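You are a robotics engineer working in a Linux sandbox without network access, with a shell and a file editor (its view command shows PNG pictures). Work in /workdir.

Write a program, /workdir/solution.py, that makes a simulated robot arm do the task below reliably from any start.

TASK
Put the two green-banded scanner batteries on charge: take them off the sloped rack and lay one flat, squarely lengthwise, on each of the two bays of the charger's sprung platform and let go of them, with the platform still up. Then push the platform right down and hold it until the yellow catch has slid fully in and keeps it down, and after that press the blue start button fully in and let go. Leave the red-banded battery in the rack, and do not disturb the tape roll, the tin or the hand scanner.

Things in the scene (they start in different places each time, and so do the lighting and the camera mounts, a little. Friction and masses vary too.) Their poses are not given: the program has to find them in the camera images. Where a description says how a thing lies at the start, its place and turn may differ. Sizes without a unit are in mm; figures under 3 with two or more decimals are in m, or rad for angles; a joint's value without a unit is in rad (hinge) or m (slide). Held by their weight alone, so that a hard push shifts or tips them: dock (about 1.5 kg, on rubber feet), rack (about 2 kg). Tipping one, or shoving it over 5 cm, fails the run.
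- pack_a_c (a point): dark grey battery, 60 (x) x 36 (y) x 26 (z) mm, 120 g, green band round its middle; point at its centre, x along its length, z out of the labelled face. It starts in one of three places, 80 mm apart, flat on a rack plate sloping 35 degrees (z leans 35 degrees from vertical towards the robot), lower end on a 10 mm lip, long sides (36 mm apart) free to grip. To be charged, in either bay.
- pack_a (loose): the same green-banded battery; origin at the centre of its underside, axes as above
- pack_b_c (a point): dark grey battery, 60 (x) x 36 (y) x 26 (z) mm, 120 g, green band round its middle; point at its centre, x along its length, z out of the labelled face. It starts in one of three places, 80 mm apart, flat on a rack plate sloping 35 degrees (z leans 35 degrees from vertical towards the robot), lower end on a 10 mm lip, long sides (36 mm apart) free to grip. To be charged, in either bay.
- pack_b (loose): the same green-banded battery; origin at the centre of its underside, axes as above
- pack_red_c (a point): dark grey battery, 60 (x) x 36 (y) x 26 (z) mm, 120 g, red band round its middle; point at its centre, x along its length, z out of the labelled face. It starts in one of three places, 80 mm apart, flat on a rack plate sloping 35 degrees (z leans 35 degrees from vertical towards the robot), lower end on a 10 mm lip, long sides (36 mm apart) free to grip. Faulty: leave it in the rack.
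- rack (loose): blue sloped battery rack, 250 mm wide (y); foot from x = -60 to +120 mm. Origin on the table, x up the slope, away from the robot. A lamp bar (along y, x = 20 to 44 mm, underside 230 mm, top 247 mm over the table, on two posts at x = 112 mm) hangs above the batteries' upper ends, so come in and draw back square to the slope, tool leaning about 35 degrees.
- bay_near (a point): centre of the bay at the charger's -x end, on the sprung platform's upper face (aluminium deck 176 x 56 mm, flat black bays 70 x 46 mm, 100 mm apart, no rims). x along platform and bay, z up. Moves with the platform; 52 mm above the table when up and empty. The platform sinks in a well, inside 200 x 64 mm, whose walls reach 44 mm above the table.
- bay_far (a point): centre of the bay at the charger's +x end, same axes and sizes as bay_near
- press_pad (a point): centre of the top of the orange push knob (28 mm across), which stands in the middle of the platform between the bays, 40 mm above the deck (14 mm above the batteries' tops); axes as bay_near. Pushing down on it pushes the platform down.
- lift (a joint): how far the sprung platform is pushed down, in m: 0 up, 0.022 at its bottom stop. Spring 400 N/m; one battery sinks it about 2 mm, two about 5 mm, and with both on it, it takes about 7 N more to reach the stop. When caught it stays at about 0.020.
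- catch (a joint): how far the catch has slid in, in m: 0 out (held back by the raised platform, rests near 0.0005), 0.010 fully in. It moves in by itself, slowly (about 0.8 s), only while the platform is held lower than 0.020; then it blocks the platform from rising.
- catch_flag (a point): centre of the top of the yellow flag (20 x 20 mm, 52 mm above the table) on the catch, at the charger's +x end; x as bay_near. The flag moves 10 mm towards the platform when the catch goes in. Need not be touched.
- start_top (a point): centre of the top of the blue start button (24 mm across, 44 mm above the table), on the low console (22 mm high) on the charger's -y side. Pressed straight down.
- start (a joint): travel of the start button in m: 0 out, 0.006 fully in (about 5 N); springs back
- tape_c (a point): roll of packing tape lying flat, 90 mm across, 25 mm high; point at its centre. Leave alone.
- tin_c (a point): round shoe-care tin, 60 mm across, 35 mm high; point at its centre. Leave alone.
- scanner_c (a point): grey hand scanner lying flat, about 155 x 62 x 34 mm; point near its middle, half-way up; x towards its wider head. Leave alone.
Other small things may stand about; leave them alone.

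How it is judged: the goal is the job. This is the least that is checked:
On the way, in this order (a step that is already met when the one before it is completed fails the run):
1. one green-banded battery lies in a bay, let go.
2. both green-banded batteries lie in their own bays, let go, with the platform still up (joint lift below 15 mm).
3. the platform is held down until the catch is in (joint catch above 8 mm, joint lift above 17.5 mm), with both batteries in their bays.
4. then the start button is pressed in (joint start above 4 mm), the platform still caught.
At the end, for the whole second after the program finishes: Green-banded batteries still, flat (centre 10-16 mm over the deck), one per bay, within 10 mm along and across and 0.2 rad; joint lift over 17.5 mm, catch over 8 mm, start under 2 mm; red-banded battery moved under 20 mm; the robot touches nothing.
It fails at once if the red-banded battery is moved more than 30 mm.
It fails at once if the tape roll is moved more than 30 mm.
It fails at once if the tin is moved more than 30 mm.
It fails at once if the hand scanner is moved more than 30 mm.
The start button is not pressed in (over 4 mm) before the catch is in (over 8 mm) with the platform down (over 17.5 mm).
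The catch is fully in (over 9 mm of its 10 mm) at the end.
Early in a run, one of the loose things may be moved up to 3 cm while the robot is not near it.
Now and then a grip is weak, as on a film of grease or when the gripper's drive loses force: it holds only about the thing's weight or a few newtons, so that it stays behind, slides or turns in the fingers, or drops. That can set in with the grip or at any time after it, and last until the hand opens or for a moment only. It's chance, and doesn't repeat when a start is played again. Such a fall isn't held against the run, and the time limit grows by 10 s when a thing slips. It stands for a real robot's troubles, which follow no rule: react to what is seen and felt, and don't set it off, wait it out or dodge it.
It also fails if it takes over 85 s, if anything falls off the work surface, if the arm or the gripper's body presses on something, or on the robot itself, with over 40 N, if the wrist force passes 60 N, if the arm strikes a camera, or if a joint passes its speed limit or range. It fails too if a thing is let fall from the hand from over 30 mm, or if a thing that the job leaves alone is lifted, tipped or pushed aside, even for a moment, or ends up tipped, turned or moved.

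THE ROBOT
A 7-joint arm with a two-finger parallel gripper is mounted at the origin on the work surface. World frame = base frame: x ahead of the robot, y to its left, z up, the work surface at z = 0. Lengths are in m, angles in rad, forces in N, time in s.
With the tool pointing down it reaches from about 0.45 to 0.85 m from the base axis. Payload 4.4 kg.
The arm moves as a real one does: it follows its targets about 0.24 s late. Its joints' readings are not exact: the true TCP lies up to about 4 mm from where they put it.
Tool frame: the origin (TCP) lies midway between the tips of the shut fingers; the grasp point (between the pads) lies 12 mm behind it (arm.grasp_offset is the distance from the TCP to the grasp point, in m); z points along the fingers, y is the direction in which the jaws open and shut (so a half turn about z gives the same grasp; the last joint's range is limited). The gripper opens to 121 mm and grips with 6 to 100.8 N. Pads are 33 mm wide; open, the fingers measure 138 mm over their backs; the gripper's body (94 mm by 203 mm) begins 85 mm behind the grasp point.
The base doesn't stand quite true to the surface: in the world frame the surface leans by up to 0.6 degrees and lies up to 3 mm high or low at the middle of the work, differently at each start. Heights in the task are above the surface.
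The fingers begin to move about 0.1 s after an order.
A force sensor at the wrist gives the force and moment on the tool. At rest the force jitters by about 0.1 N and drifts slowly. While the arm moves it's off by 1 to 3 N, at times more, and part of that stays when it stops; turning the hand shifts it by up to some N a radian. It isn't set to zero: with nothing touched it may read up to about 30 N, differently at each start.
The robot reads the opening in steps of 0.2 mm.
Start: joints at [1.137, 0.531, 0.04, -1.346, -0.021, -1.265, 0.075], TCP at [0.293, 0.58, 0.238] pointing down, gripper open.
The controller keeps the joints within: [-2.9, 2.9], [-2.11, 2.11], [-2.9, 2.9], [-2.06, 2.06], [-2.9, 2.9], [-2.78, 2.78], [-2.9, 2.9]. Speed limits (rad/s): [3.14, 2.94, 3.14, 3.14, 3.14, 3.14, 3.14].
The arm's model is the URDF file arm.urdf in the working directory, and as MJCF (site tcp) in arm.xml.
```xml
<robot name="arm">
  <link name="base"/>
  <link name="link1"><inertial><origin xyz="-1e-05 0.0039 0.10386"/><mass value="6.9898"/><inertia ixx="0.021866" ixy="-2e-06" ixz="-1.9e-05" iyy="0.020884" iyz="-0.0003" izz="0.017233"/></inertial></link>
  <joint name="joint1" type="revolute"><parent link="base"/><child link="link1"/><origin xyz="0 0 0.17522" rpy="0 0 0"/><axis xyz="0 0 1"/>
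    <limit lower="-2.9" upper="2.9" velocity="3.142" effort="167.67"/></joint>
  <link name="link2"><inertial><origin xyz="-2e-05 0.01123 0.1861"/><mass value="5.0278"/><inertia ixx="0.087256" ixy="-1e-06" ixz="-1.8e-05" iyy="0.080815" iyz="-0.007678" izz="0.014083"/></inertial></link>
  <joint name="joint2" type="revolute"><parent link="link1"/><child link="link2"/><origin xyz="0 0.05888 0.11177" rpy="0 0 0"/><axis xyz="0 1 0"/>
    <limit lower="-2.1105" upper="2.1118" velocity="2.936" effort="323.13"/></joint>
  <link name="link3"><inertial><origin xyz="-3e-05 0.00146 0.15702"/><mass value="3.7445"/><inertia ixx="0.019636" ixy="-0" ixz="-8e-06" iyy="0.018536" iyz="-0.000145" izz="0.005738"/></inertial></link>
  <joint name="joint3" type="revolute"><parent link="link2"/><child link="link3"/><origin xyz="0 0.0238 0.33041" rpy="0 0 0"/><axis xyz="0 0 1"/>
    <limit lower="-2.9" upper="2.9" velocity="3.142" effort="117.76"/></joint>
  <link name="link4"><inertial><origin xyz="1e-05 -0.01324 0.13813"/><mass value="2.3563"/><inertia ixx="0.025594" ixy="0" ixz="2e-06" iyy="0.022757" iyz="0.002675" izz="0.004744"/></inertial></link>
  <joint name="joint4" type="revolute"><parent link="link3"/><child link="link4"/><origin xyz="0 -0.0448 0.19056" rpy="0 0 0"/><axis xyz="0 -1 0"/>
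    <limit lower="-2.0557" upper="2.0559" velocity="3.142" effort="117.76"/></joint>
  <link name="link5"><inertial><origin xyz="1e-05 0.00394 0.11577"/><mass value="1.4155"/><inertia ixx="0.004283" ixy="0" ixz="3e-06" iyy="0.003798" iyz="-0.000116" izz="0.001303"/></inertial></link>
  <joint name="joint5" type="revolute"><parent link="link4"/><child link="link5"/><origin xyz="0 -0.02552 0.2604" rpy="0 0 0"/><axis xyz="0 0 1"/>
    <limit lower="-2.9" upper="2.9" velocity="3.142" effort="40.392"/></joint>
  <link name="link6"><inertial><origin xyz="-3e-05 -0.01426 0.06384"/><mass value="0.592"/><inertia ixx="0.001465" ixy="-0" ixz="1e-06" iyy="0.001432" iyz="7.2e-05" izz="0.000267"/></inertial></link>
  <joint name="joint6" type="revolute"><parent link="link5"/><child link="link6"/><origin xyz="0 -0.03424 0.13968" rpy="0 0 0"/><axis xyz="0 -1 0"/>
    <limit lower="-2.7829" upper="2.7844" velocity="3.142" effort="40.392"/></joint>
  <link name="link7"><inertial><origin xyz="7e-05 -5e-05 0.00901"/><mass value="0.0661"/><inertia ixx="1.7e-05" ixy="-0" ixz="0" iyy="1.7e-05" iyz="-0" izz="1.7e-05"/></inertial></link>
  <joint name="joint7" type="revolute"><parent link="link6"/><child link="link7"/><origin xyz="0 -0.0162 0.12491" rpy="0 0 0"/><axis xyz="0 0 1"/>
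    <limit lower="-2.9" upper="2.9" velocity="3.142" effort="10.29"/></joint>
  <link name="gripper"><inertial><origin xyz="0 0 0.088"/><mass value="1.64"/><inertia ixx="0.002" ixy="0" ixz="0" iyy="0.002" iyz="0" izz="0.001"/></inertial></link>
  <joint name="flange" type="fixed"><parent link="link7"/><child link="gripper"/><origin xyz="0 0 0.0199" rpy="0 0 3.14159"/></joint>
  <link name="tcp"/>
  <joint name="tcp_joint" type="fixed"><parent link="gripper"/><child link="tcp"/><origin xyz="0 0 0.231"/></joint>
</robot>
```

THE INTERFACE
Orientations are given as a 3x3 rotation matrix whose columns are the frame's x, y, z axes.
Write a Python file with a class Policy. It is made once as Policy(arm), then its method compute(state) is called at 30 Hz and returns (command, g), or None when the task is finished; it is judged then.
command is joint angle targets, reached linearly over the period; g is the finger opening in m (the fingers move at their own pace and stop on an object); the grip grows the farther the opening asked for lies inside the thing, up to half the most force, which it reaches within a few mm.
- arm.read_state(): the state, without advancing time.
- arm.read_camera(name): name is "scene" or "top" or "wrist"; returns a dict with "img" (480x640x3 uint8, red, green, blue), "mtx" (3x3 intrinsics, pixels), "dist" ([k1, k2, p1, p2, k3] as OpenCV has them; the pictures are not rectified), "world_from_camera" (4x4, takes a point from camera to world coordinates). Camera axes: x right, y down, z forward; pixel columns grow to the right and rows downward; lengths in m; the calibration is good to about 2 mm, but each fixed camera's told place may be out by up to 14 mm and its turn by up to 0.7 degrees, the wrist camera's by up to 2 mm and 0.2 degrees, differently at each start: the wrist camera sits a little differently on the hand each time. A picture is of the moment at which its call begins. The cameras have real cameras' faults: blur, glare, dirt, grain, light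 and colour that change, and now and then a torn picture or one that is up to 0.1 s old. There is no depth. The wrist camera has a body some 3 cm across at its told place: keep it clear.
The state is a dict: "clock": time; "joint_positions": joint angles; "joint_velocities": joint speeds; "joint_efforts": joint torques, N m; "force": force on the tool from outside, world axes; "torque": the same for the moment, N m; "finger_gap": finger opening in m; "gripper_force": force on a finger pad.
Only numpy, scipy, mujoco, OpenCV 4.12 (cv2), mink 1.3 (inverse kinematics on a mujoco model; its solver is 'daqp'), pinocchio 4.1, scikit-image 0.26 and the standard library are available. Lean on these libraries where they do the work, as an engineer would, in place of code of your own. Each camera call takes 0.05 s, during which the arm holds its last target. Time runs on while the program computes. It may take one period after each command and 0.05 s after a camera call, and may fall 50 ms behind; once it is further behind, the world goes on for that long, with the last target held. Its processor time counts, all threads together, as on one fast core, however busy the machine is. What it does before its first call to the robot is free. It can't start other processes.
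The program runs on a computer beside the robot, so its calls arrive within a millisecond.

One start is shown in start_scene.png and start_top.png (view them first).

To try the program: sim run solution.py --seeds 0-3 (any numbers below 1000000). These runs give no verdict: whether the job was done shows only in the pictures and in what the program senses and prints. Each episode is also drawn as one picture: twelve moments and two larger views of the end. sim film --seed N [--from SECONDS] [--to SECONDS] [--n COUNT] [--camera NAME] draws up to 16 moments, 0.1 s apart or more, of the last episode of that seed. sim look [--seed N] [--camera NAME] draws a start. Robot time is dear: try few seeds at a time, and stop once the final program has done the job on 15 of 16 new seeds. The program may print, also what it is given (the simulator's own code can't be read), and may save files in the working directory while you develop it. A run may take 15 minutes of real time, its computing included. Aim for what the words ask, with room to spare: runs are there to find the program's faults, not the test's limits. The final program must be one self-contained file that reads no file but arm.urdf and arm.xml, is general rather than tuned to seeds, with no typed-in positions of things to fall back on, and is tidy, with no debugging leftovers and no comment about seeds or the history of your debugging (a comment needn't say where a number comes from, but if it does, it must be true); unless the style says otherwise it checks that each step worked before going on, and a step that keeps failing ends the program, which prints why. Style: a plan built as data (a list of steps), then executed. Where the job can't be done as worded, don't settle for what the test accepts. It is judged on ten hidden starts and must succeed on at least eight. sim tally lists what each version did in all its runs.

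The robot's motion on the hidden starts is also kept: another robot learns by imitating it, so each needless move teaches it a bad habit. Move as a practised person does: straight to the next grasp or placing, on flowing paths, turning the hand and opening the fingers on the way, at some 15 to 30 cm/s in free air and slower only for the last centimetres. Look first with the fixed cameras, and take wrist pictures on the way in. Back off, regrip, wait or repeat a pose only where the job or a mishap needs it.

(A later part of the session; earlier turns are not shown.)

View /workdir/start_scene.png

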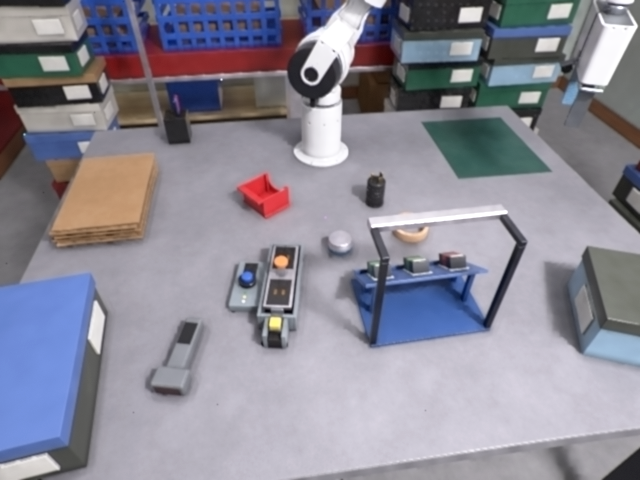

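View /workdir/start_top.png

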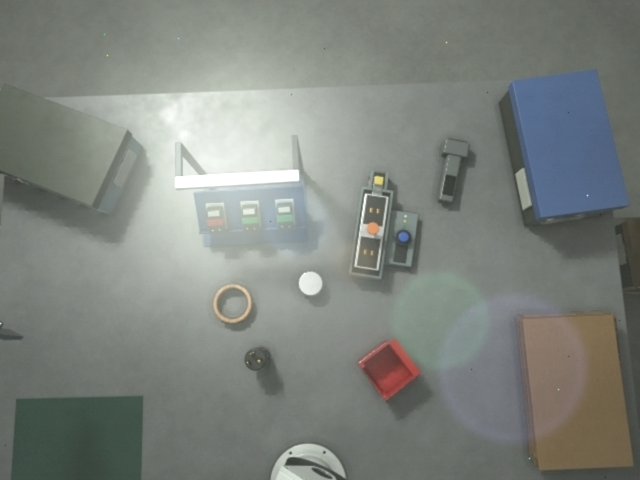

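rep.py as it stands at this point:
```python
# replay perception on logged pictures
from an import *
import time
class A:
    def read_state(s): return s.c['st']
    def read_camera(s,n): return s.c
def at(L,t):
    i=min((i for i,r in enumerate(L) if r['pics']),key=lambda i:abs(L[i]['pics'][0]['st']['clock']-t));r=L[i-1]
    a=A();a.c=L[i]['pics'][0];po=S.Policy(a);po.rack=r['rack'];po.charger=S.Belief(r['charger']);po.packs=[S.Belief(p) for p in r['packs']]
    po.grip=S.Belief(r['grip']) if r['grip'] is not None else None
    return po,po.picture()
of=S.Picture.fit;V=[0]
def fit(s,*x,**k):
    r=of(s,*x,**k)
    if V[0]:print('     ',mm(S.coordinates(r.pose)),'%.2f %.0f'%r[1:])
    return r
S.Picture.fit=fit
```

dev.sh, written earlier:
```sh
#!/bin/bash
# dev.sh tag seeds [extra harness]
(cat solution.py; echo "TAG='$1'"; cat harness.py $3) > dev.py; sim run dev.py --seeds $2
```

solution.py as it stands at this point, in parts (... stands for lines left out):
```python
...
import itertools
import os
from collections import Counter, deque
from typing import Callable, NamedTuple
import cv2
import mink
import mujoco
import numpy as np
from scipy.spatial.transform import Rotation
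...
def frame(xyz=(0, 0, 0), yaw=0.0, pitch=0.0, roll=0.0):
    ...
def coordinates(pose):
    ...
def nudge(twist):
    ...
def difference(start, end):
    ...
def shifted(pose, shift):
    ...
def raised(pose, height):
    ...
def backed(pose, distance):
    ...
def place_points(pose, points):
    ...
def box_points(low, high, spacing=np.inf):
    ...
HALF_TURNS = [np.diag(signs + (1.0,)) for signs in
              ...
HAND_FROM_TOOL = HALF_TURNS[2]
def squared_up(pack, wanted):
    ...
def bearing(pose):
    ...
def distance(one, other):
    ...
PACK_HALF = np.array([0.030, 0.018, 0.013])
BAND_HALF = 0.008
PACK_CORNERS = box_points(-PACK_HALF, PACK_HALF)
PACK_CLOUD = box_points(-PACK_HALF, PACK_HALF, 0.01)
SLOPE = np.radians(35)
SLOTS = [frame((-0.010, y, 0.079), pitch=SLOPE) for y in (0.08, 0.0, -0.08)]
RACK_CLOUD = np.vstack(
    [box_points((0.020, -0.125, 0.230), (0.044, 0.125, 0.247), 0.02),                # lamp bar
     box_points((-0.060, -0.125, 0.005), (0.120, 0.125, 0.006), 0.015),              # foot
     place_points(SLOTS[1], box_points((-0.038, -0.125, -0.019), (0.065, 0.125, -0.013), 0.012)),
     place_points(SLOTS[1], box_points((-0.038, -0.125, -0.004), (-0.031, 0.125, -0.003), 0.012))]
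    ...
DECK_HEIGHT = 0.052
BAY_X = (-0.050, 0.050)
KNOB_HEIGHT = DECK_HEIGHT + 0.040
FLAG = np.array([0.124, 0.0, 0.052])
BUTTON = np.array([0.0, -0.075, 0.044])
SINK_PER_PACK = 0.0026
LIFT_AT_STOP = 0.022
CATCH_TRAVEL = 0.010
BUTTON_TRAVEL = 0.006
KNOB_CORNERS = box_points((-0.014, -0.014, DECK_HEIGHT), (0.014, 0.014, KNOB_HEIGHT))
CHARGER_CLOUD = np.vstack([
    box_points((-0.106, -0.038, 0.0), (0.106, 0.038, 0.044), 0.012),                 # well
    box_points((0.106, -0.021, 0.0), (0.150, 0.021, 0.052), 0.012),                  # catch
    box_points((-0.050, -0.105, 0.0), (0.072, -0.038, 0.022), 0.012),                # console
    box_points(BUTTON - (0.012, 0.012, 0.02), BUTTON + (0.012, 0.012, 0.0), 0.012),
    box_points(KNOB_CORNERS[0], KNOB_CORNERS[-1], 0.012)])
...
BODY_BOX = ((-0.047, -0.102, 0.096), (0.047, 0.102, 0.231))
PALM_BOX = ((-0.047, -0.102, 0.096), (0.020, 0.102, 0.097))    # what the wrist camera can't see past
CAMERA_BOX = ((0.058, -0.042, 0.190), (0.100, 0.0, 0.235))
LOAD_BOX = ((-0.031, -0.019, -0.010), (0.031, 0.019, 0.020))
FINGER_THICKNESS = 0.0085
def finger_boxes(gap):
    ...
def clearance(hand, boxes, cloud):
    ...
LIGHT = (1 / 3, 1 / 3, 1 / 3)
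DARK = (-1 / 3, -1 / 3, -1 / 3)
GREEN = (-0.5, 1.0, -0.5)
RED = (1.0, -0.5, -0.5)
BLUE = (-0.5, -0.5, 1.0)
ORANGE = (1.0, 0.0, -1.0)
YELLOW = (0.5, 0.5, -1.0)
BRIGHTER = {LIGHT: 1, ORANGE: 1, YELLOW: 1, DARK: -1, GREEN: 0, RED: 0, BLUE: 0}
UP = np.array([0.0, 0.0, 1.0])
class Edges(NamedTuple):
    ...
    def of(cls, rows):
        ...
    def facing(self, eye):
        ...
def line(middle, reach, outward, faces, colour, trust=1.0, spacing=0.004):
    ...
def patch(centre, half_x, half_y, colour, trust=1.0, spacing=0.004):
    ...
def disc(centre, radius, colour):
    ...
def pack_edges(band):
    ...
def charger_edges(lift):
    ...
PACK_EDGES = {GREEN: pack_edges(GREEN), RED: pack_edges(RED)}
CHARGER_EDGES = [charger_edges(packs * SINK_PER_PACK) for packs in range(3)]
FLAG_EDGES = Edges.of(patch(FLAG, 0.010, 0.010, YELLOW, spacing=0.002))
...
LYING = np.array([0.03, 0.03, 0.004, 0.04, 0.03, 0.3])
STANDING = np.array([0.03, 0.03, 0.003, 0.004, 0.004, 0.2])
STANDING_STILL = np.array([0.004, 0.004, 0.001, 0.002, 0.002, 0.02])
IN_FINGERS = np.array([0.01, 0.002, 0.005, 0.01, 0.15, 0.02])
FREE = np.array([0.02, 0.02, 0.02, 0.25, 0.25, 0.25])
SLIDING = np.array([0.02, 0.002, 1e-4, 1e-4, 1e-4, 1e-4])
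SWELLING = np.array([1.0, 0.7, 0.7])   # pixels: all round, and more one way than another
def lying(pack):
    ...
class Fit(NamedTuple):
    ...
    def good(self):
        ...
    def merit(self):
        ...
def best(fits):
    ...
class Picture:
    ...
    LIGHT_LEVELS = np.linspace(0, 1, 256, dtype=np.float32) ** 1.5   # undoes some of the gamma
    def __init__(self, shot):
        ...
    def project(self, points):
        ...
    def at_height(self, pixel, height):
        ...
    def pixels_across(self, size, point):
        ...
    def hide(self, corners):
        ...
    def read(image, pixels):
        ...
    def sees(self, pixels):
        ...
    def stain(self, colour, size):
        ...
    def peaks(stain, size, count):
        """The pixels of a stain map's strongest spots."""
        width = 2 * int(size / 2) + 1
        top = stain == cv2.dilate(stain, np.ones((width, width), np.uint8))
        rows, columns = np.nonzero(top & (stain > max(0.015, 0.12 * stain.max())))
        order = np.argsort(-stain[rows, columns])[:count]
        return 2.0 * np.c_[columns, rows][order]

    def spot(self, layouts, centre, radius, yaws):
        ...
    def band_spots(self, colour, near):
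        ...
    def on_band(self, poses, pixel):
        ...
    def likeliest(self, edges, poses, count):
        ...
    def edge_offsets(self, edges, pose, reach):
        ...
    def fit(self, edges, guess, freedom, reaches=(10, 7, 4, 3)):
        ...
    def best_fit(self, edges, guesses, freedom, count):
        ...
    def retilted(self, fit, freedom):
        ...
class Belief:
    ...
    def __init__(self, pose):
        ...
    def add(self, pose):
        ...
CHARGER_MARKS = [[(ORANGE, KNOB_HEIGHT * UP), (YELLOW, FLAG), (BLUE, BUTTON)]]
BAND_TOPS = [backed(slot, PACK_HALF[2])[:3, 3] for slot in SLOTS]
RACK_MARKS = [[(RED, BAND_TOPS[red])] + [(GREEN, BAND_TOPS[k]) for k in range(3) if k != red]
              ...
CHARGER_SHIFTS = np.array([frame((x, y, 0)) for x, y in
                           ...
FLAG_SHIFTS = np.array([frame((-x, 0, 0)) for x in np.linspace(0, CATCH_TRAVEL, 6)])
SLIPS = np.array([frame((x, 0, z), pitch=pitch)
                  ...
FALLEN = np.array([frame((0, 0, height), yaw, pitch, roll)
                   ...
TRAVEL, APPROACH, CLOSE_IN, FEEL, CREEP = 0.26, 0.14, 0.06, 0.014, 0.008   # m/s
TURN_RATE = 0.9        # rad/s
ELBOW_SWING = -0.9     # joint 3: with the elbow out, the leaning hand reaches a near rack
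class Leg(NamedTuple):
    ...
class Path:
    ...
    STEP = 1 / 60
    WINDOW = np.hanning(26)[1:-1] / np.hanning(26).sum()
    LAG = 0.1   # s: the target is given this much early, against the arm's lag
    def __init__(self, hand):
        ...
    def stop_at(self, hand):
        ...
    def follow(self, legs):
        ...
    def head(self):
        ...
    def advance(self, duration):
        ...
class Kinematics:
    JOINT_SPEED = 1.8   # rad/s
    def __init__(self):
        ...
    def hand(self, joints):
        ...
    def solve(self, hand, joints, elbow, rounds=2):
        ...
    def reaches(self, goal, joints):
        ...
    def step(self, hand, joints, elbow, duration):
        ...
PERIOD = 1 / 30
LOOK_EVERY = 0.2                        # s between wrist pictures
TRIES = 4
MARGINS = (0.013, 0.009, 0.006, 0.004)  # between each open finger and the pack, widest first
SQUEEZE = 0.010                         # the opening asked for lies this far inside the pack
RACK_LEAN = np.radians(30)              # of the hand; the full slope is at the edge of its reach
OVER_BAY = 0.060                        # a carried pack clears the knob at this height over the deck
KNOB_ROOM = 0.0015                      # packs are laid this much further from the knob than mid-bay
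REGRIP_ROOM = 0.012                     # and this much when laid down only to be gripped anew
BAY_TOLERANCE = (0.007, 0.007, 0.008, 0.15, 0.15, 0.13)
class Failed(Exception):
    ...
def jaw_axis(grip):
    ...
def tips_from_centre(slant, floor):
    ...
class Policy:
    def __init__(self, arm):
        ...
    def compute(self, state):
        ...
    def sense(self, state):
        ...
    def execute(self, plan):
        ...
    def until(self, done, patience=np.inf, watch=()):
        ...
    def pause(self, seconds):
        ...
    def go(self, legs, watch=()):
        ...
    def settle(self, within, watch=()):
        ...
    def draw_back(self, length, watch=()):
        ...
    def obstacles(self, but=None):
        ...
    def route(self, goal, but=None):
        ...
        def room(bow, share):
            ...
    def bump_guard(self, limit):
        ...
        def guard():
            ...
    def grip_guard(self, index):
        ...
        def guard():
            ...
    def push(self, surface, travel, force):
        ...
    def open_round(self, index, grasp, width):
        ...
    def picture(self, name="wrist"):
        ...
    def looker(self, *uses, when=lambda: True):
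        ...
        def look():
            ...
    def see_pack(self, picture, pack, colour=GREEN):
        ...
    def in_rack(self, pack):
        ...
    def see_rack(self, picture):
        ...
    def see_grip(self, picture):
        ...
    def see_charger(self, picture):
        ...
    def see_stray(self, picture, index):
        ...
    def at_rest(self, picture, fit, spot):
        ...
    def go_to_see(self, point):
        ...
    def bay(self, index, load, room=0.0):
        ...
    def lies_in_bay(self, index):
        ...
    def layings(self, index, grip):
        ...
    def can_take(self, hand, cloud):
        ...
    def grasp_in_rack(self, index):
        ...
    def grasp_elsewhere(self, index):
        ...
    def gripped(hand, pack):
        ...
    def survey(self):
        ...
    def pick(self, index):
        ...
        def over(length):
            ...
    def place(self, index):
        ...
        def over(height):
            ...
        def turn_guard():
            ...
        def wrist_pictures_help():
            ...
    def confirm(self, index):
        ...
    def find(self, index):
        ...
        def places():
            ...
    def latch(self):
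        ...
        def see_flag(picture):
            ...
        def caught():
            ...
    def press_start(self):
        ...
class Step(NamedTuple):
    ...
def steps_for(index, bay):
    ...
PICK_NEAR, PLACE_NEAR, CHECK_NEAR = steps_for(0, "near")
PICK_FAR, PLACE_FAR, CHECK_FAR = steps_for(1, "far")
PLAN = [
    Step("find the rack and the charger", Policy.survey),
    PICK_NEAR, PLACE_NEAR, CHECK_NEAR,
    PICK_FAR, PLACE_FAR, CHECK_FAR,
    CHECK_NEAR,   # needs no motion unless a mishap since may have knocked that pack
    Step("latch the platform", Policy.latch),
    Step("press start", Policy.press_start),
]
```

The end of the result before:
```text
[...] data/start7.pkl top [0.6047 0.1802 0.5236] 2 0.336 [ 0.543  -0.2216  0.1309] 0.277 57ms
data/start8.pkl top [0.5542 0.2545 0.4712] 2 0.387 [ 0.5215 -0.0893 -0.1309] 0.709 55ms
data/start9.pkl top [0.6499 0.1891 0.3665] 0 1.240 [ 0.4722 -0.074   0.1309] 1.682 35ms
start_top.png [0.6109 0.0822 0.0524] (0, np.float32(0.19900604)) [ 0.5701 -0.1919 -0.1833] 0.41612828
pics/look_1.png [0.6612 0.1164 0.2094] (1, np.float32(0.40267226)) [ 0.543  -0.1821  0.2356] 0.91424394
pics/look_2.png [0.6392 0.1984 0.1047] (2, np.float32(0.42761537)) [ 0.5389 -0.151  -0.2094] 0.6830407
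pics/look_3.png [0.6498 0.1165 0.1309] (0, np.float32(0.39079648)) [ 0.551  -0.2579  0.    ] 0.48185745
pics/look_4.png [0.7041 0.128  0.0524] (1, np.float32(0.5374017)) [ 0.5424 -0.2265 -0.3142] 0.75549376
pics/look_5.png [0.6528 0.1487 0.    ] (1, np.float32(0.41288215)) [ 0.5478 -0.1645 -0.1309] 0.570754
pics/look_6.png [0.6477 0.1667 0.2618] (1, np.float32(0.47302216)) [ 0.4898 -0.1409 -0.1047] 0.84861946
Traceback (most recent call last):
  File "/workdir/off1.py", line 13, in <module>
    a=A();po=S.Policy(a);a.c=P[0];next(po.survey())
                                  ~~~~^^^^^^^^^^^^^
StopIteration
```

```bash
cd /workdir; python - <<'E'
s=open('solution.py').read()
def rep(a,b):
    global s
    assert s.count(a)==1,(s.count(a),a); s=s.replace(a,b)
rep('''        """The pixels of a stain map's strongest spots."""
        width = 2 * int(size / 2) + 1
        top = stain == cv2.dilate(stain, np.ones((width, width), np.uint8))
        rows, columns = np.nonzero(top & (stain > max(0.015, 0.12 * stain.max())))
        order = np.argsort(-stain[rows, columns])[:count]
        return 2.0 * np.c_[columns, rows][order]
''','''        """The middles, in pixels, of a stain map's strongest spots."""
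        reach = int(size / 2) + 1
        top = stain == cv2.dilate(stain, np.ones((2 * reach + 1,) * 2, np.uint8))
        found = np.argwhere(top & (stain > max(0.02, 0.12 * stain.max())))
        middles = []
        for peak in sorted(found, key=lambda at: -stain[tuple(at)])[:count]:
            low, high = np.maximum(peak - reach, 0), peak + reach + 1
            window = stain[low[0]:high[0], low[1]:high[1]]
            middle = low + np.argwhere(window > 0.5 * stain[tuple(peak)]).mean(0)
            middles.append(2 * middle[::-1])
        return middles
''')
open('solution.py','w').write(s)
E
python -c "
from rep import *
L=read('data/rb_7276.pkl');V[0]=1
po,p=at(L,10.87);print(po.see_stray(p,1),mm(S.coordinates(po.packs[1].pose)))" | tail -4
cat > drop.py <<'E'
_P2=Policy
class Policy(_P2):
    """opens the fingers for a moment at a random point of one carry"""
    t0=None; done=False; plan=None
    def compute(s,state):
        if s.plan is None:
            rng=np.random.default_rng(int(abs(state['force'][1])*1e4)); s.plan=(int(rng.integers(2)),rng.uniform(-0.35,1.5)); print('drop',s.plan)
        r=super().compute(state)
        if r is None: return r
        if s.t0 is None and s.grip and s.cur[-3]==str(s.plan[0]): s.t0=s.clock+0.5+s.plan[1]
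        if s.t0 is not None and s.t0<s.clock<s.t0+0.2: return r[0],0.042
        return r
E
./dev.sh c 10-15 drop.py
```

```text
        692.2    88.4    74.6 |  12.4   31.5   -1.9 0.94 59
        699.2    90.0    15.8 |  11.6    0.0   -0.1 0.44 28
        691.7    88.1    80.3 |  12.2   34.9   -1.6 0.92 58
True   691.7    88.1    80.3 |  12.2   34.9   -1.6
seed 10: stopped at 13.20 s: the force at the wrist passed 60 N (13.2 s, 0.1 s of it while the program computed)
  peaks (forces smoothed over 0.04 s; joint_speed as a share of its limit): {'wrist_N': 61.64, 'joint_speed': 0.46}
  printed:
    drop (1, 0.3812511795657041)
    data/rc_2076.pkl
    10.5 s: 'lay the pack in the far bay' failed: the pack slipped out of the fingers
    13.2 s: 'pick the pack for the far bay' failed: the hand met something
seed 11: ran (29.85 s, 0.32 s of it while the program computed)
  peaks (forces smoothed over 0.04 s; joint_speed as a share of its limit): {'wrist_N': 19.4, 'joint_speed': 0.34}
  printed:
    drop (0, -0.04060334167569807)
    data/rc_4843.pkl
    3.7 s: 'lay the pack in the near bay' failed: the pack slipped out of the fingers
    5.8 s: 'pick the pack for the near bay' failed: the pack lies where the hand can't get at it
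    16.1 s: 'lay the pack in the far bay' failed: the pack slipped out of the fingers
    Done after 28.6 s.
    0.0:survey() 0.0:pick(0,) 3.23:place(0,) 3.77:find(0,) 5.77:pick(0,) 5.92:find(0,) 6.45:pick(0,) 9.08:place(0,) 12.58:confirm(0,) 12.58:pick(1,) 16.03:place(1,) 16.17:find(1,) 16.7:pick(1,) 18.72:place(1,) 22.05:confirm(1,) 22.05:confirm(0,) 23.23:latch() 25.98:press_start()
seed 12: stopped at 14.05 s: the force at the wrist passed 60 N (14.05 s, 0.17 s of it while the program computed)
  peaks (forces smoothed over 0.04 s; joint_speed as a share of its limit): {'wrist_N': 67.81, 'joint_speed': 0.43}
  printed:
    drop (1, 0.545670902896002)
    data/rc_2522.pkl
    6.7 s: 'check the near bay' failed: the pack does not lie square in its bay
    12.3 s: 'lay the pack in the far bay' failed: the pack slipped out of the fingers
    14.0 s: 'pick the pack for the far bay' failed: the hand met something
seed 13: ran (27.45 s, 0.48 s of it while the program computed)
  peaks (forces smoothed over 0.04 s; joint_speed as a share of its limit): {'wrist_N': 18.91, 'joint_speed': 0.28}
  printed:
    drop (1, 0.05134229035566168)
    data/rc_1547.pkl
    10.5 s: 'lay the pack in the far bay' failed: the pack slipped out of the fingers
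    13.5 s: 'pick the pack for the far bay' failed: the pack lies where the hand can't get at it
    Done after 26.1 s.
    0.0:survey() 0.0:pick(0,) 3.48:place(0,) 6.73:confirm(0,) 6.73:pick(1,) 9.92:place(1,) 10.55:find(1,) 13.46:pick(1,) 13.63:find(1,) 14.17:pick(1,) 16.52:place(1,) 19.52:confirm(1,) 19.52:confirm(0,) 20.67:latch() 23.48:press_start()
seed 14: ran (23.05 s)
  peaks (forces smoothed over 0.04 s; joint_speed as a share of its limit): {'wrist_N': 19.87, 'joint_speed': 0.39}
  printed:
    drop (0, -0.23377919358077365)
    data/rc_4001.pkl
    3.7 s: 'lay the pack in the near bay' failed: the pack slipped out of the fingers
    Done after 21.8 s.
    0.0:survey() 0.0:pick(0,) 3.4:place(0,) 3.73:find(0,) 4.27:pick(0,) 6.47:place(0,) 10.03:confirm(0,) 10.03:pick(1,) 13.65:place(1,) 16.92:confirm(1,) 16.92:confirm(0,) 16.92:latch() 19.42:press_start()
seed 15: ran (23.63 s, 0.05 s of it while the program computed)
  peaks (forces smoothed over 0.04 s; joint_speed as a share of its limit): {'wrist_N': 20.1, 'joint_speed': 0.46}
  printed:
    drop (1, 0.4183509519995172)
    data/rc_1425.pkl
    10.3 s: 'lay the pack in the far bay' failed: the pack has turned in the fingers
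    10.4 s: 'lay the pack in the far bay' failed: the pack slipped out of the fingers
    Done after 22.3 s.
    0.0:survey() 0.0:pick(0,) 3.7:place(0,) 6.63:confirm(0,) 6.63:pick(1,) 9.45:place(1,) 10.37:find(1,) 10.37:pick(1,) 10.37:place(1,) 10.43:find(1,) 10.97:pick(1,) 13.27:place(1,) 15.7:confirm(1,) 15.7:confirm(0,) 16.85:latch() 19.63:press_start()
seed 10 drawn, picture: /workdir/pics/film_26_10.png
seed 11 drawn, picture: /workdir/pics/film_26_11.png
seed 12 drawn, picture: /workdir/pics/film_26_12.png
seed 13 drawn, picture: /workdir/pics/film_26_13.png
seed 14 drawn, picture: /workdir/pics/film_26_14.png
seed 15 drawn, picture: /workdir/pics/film_26_15.png
6 run
```

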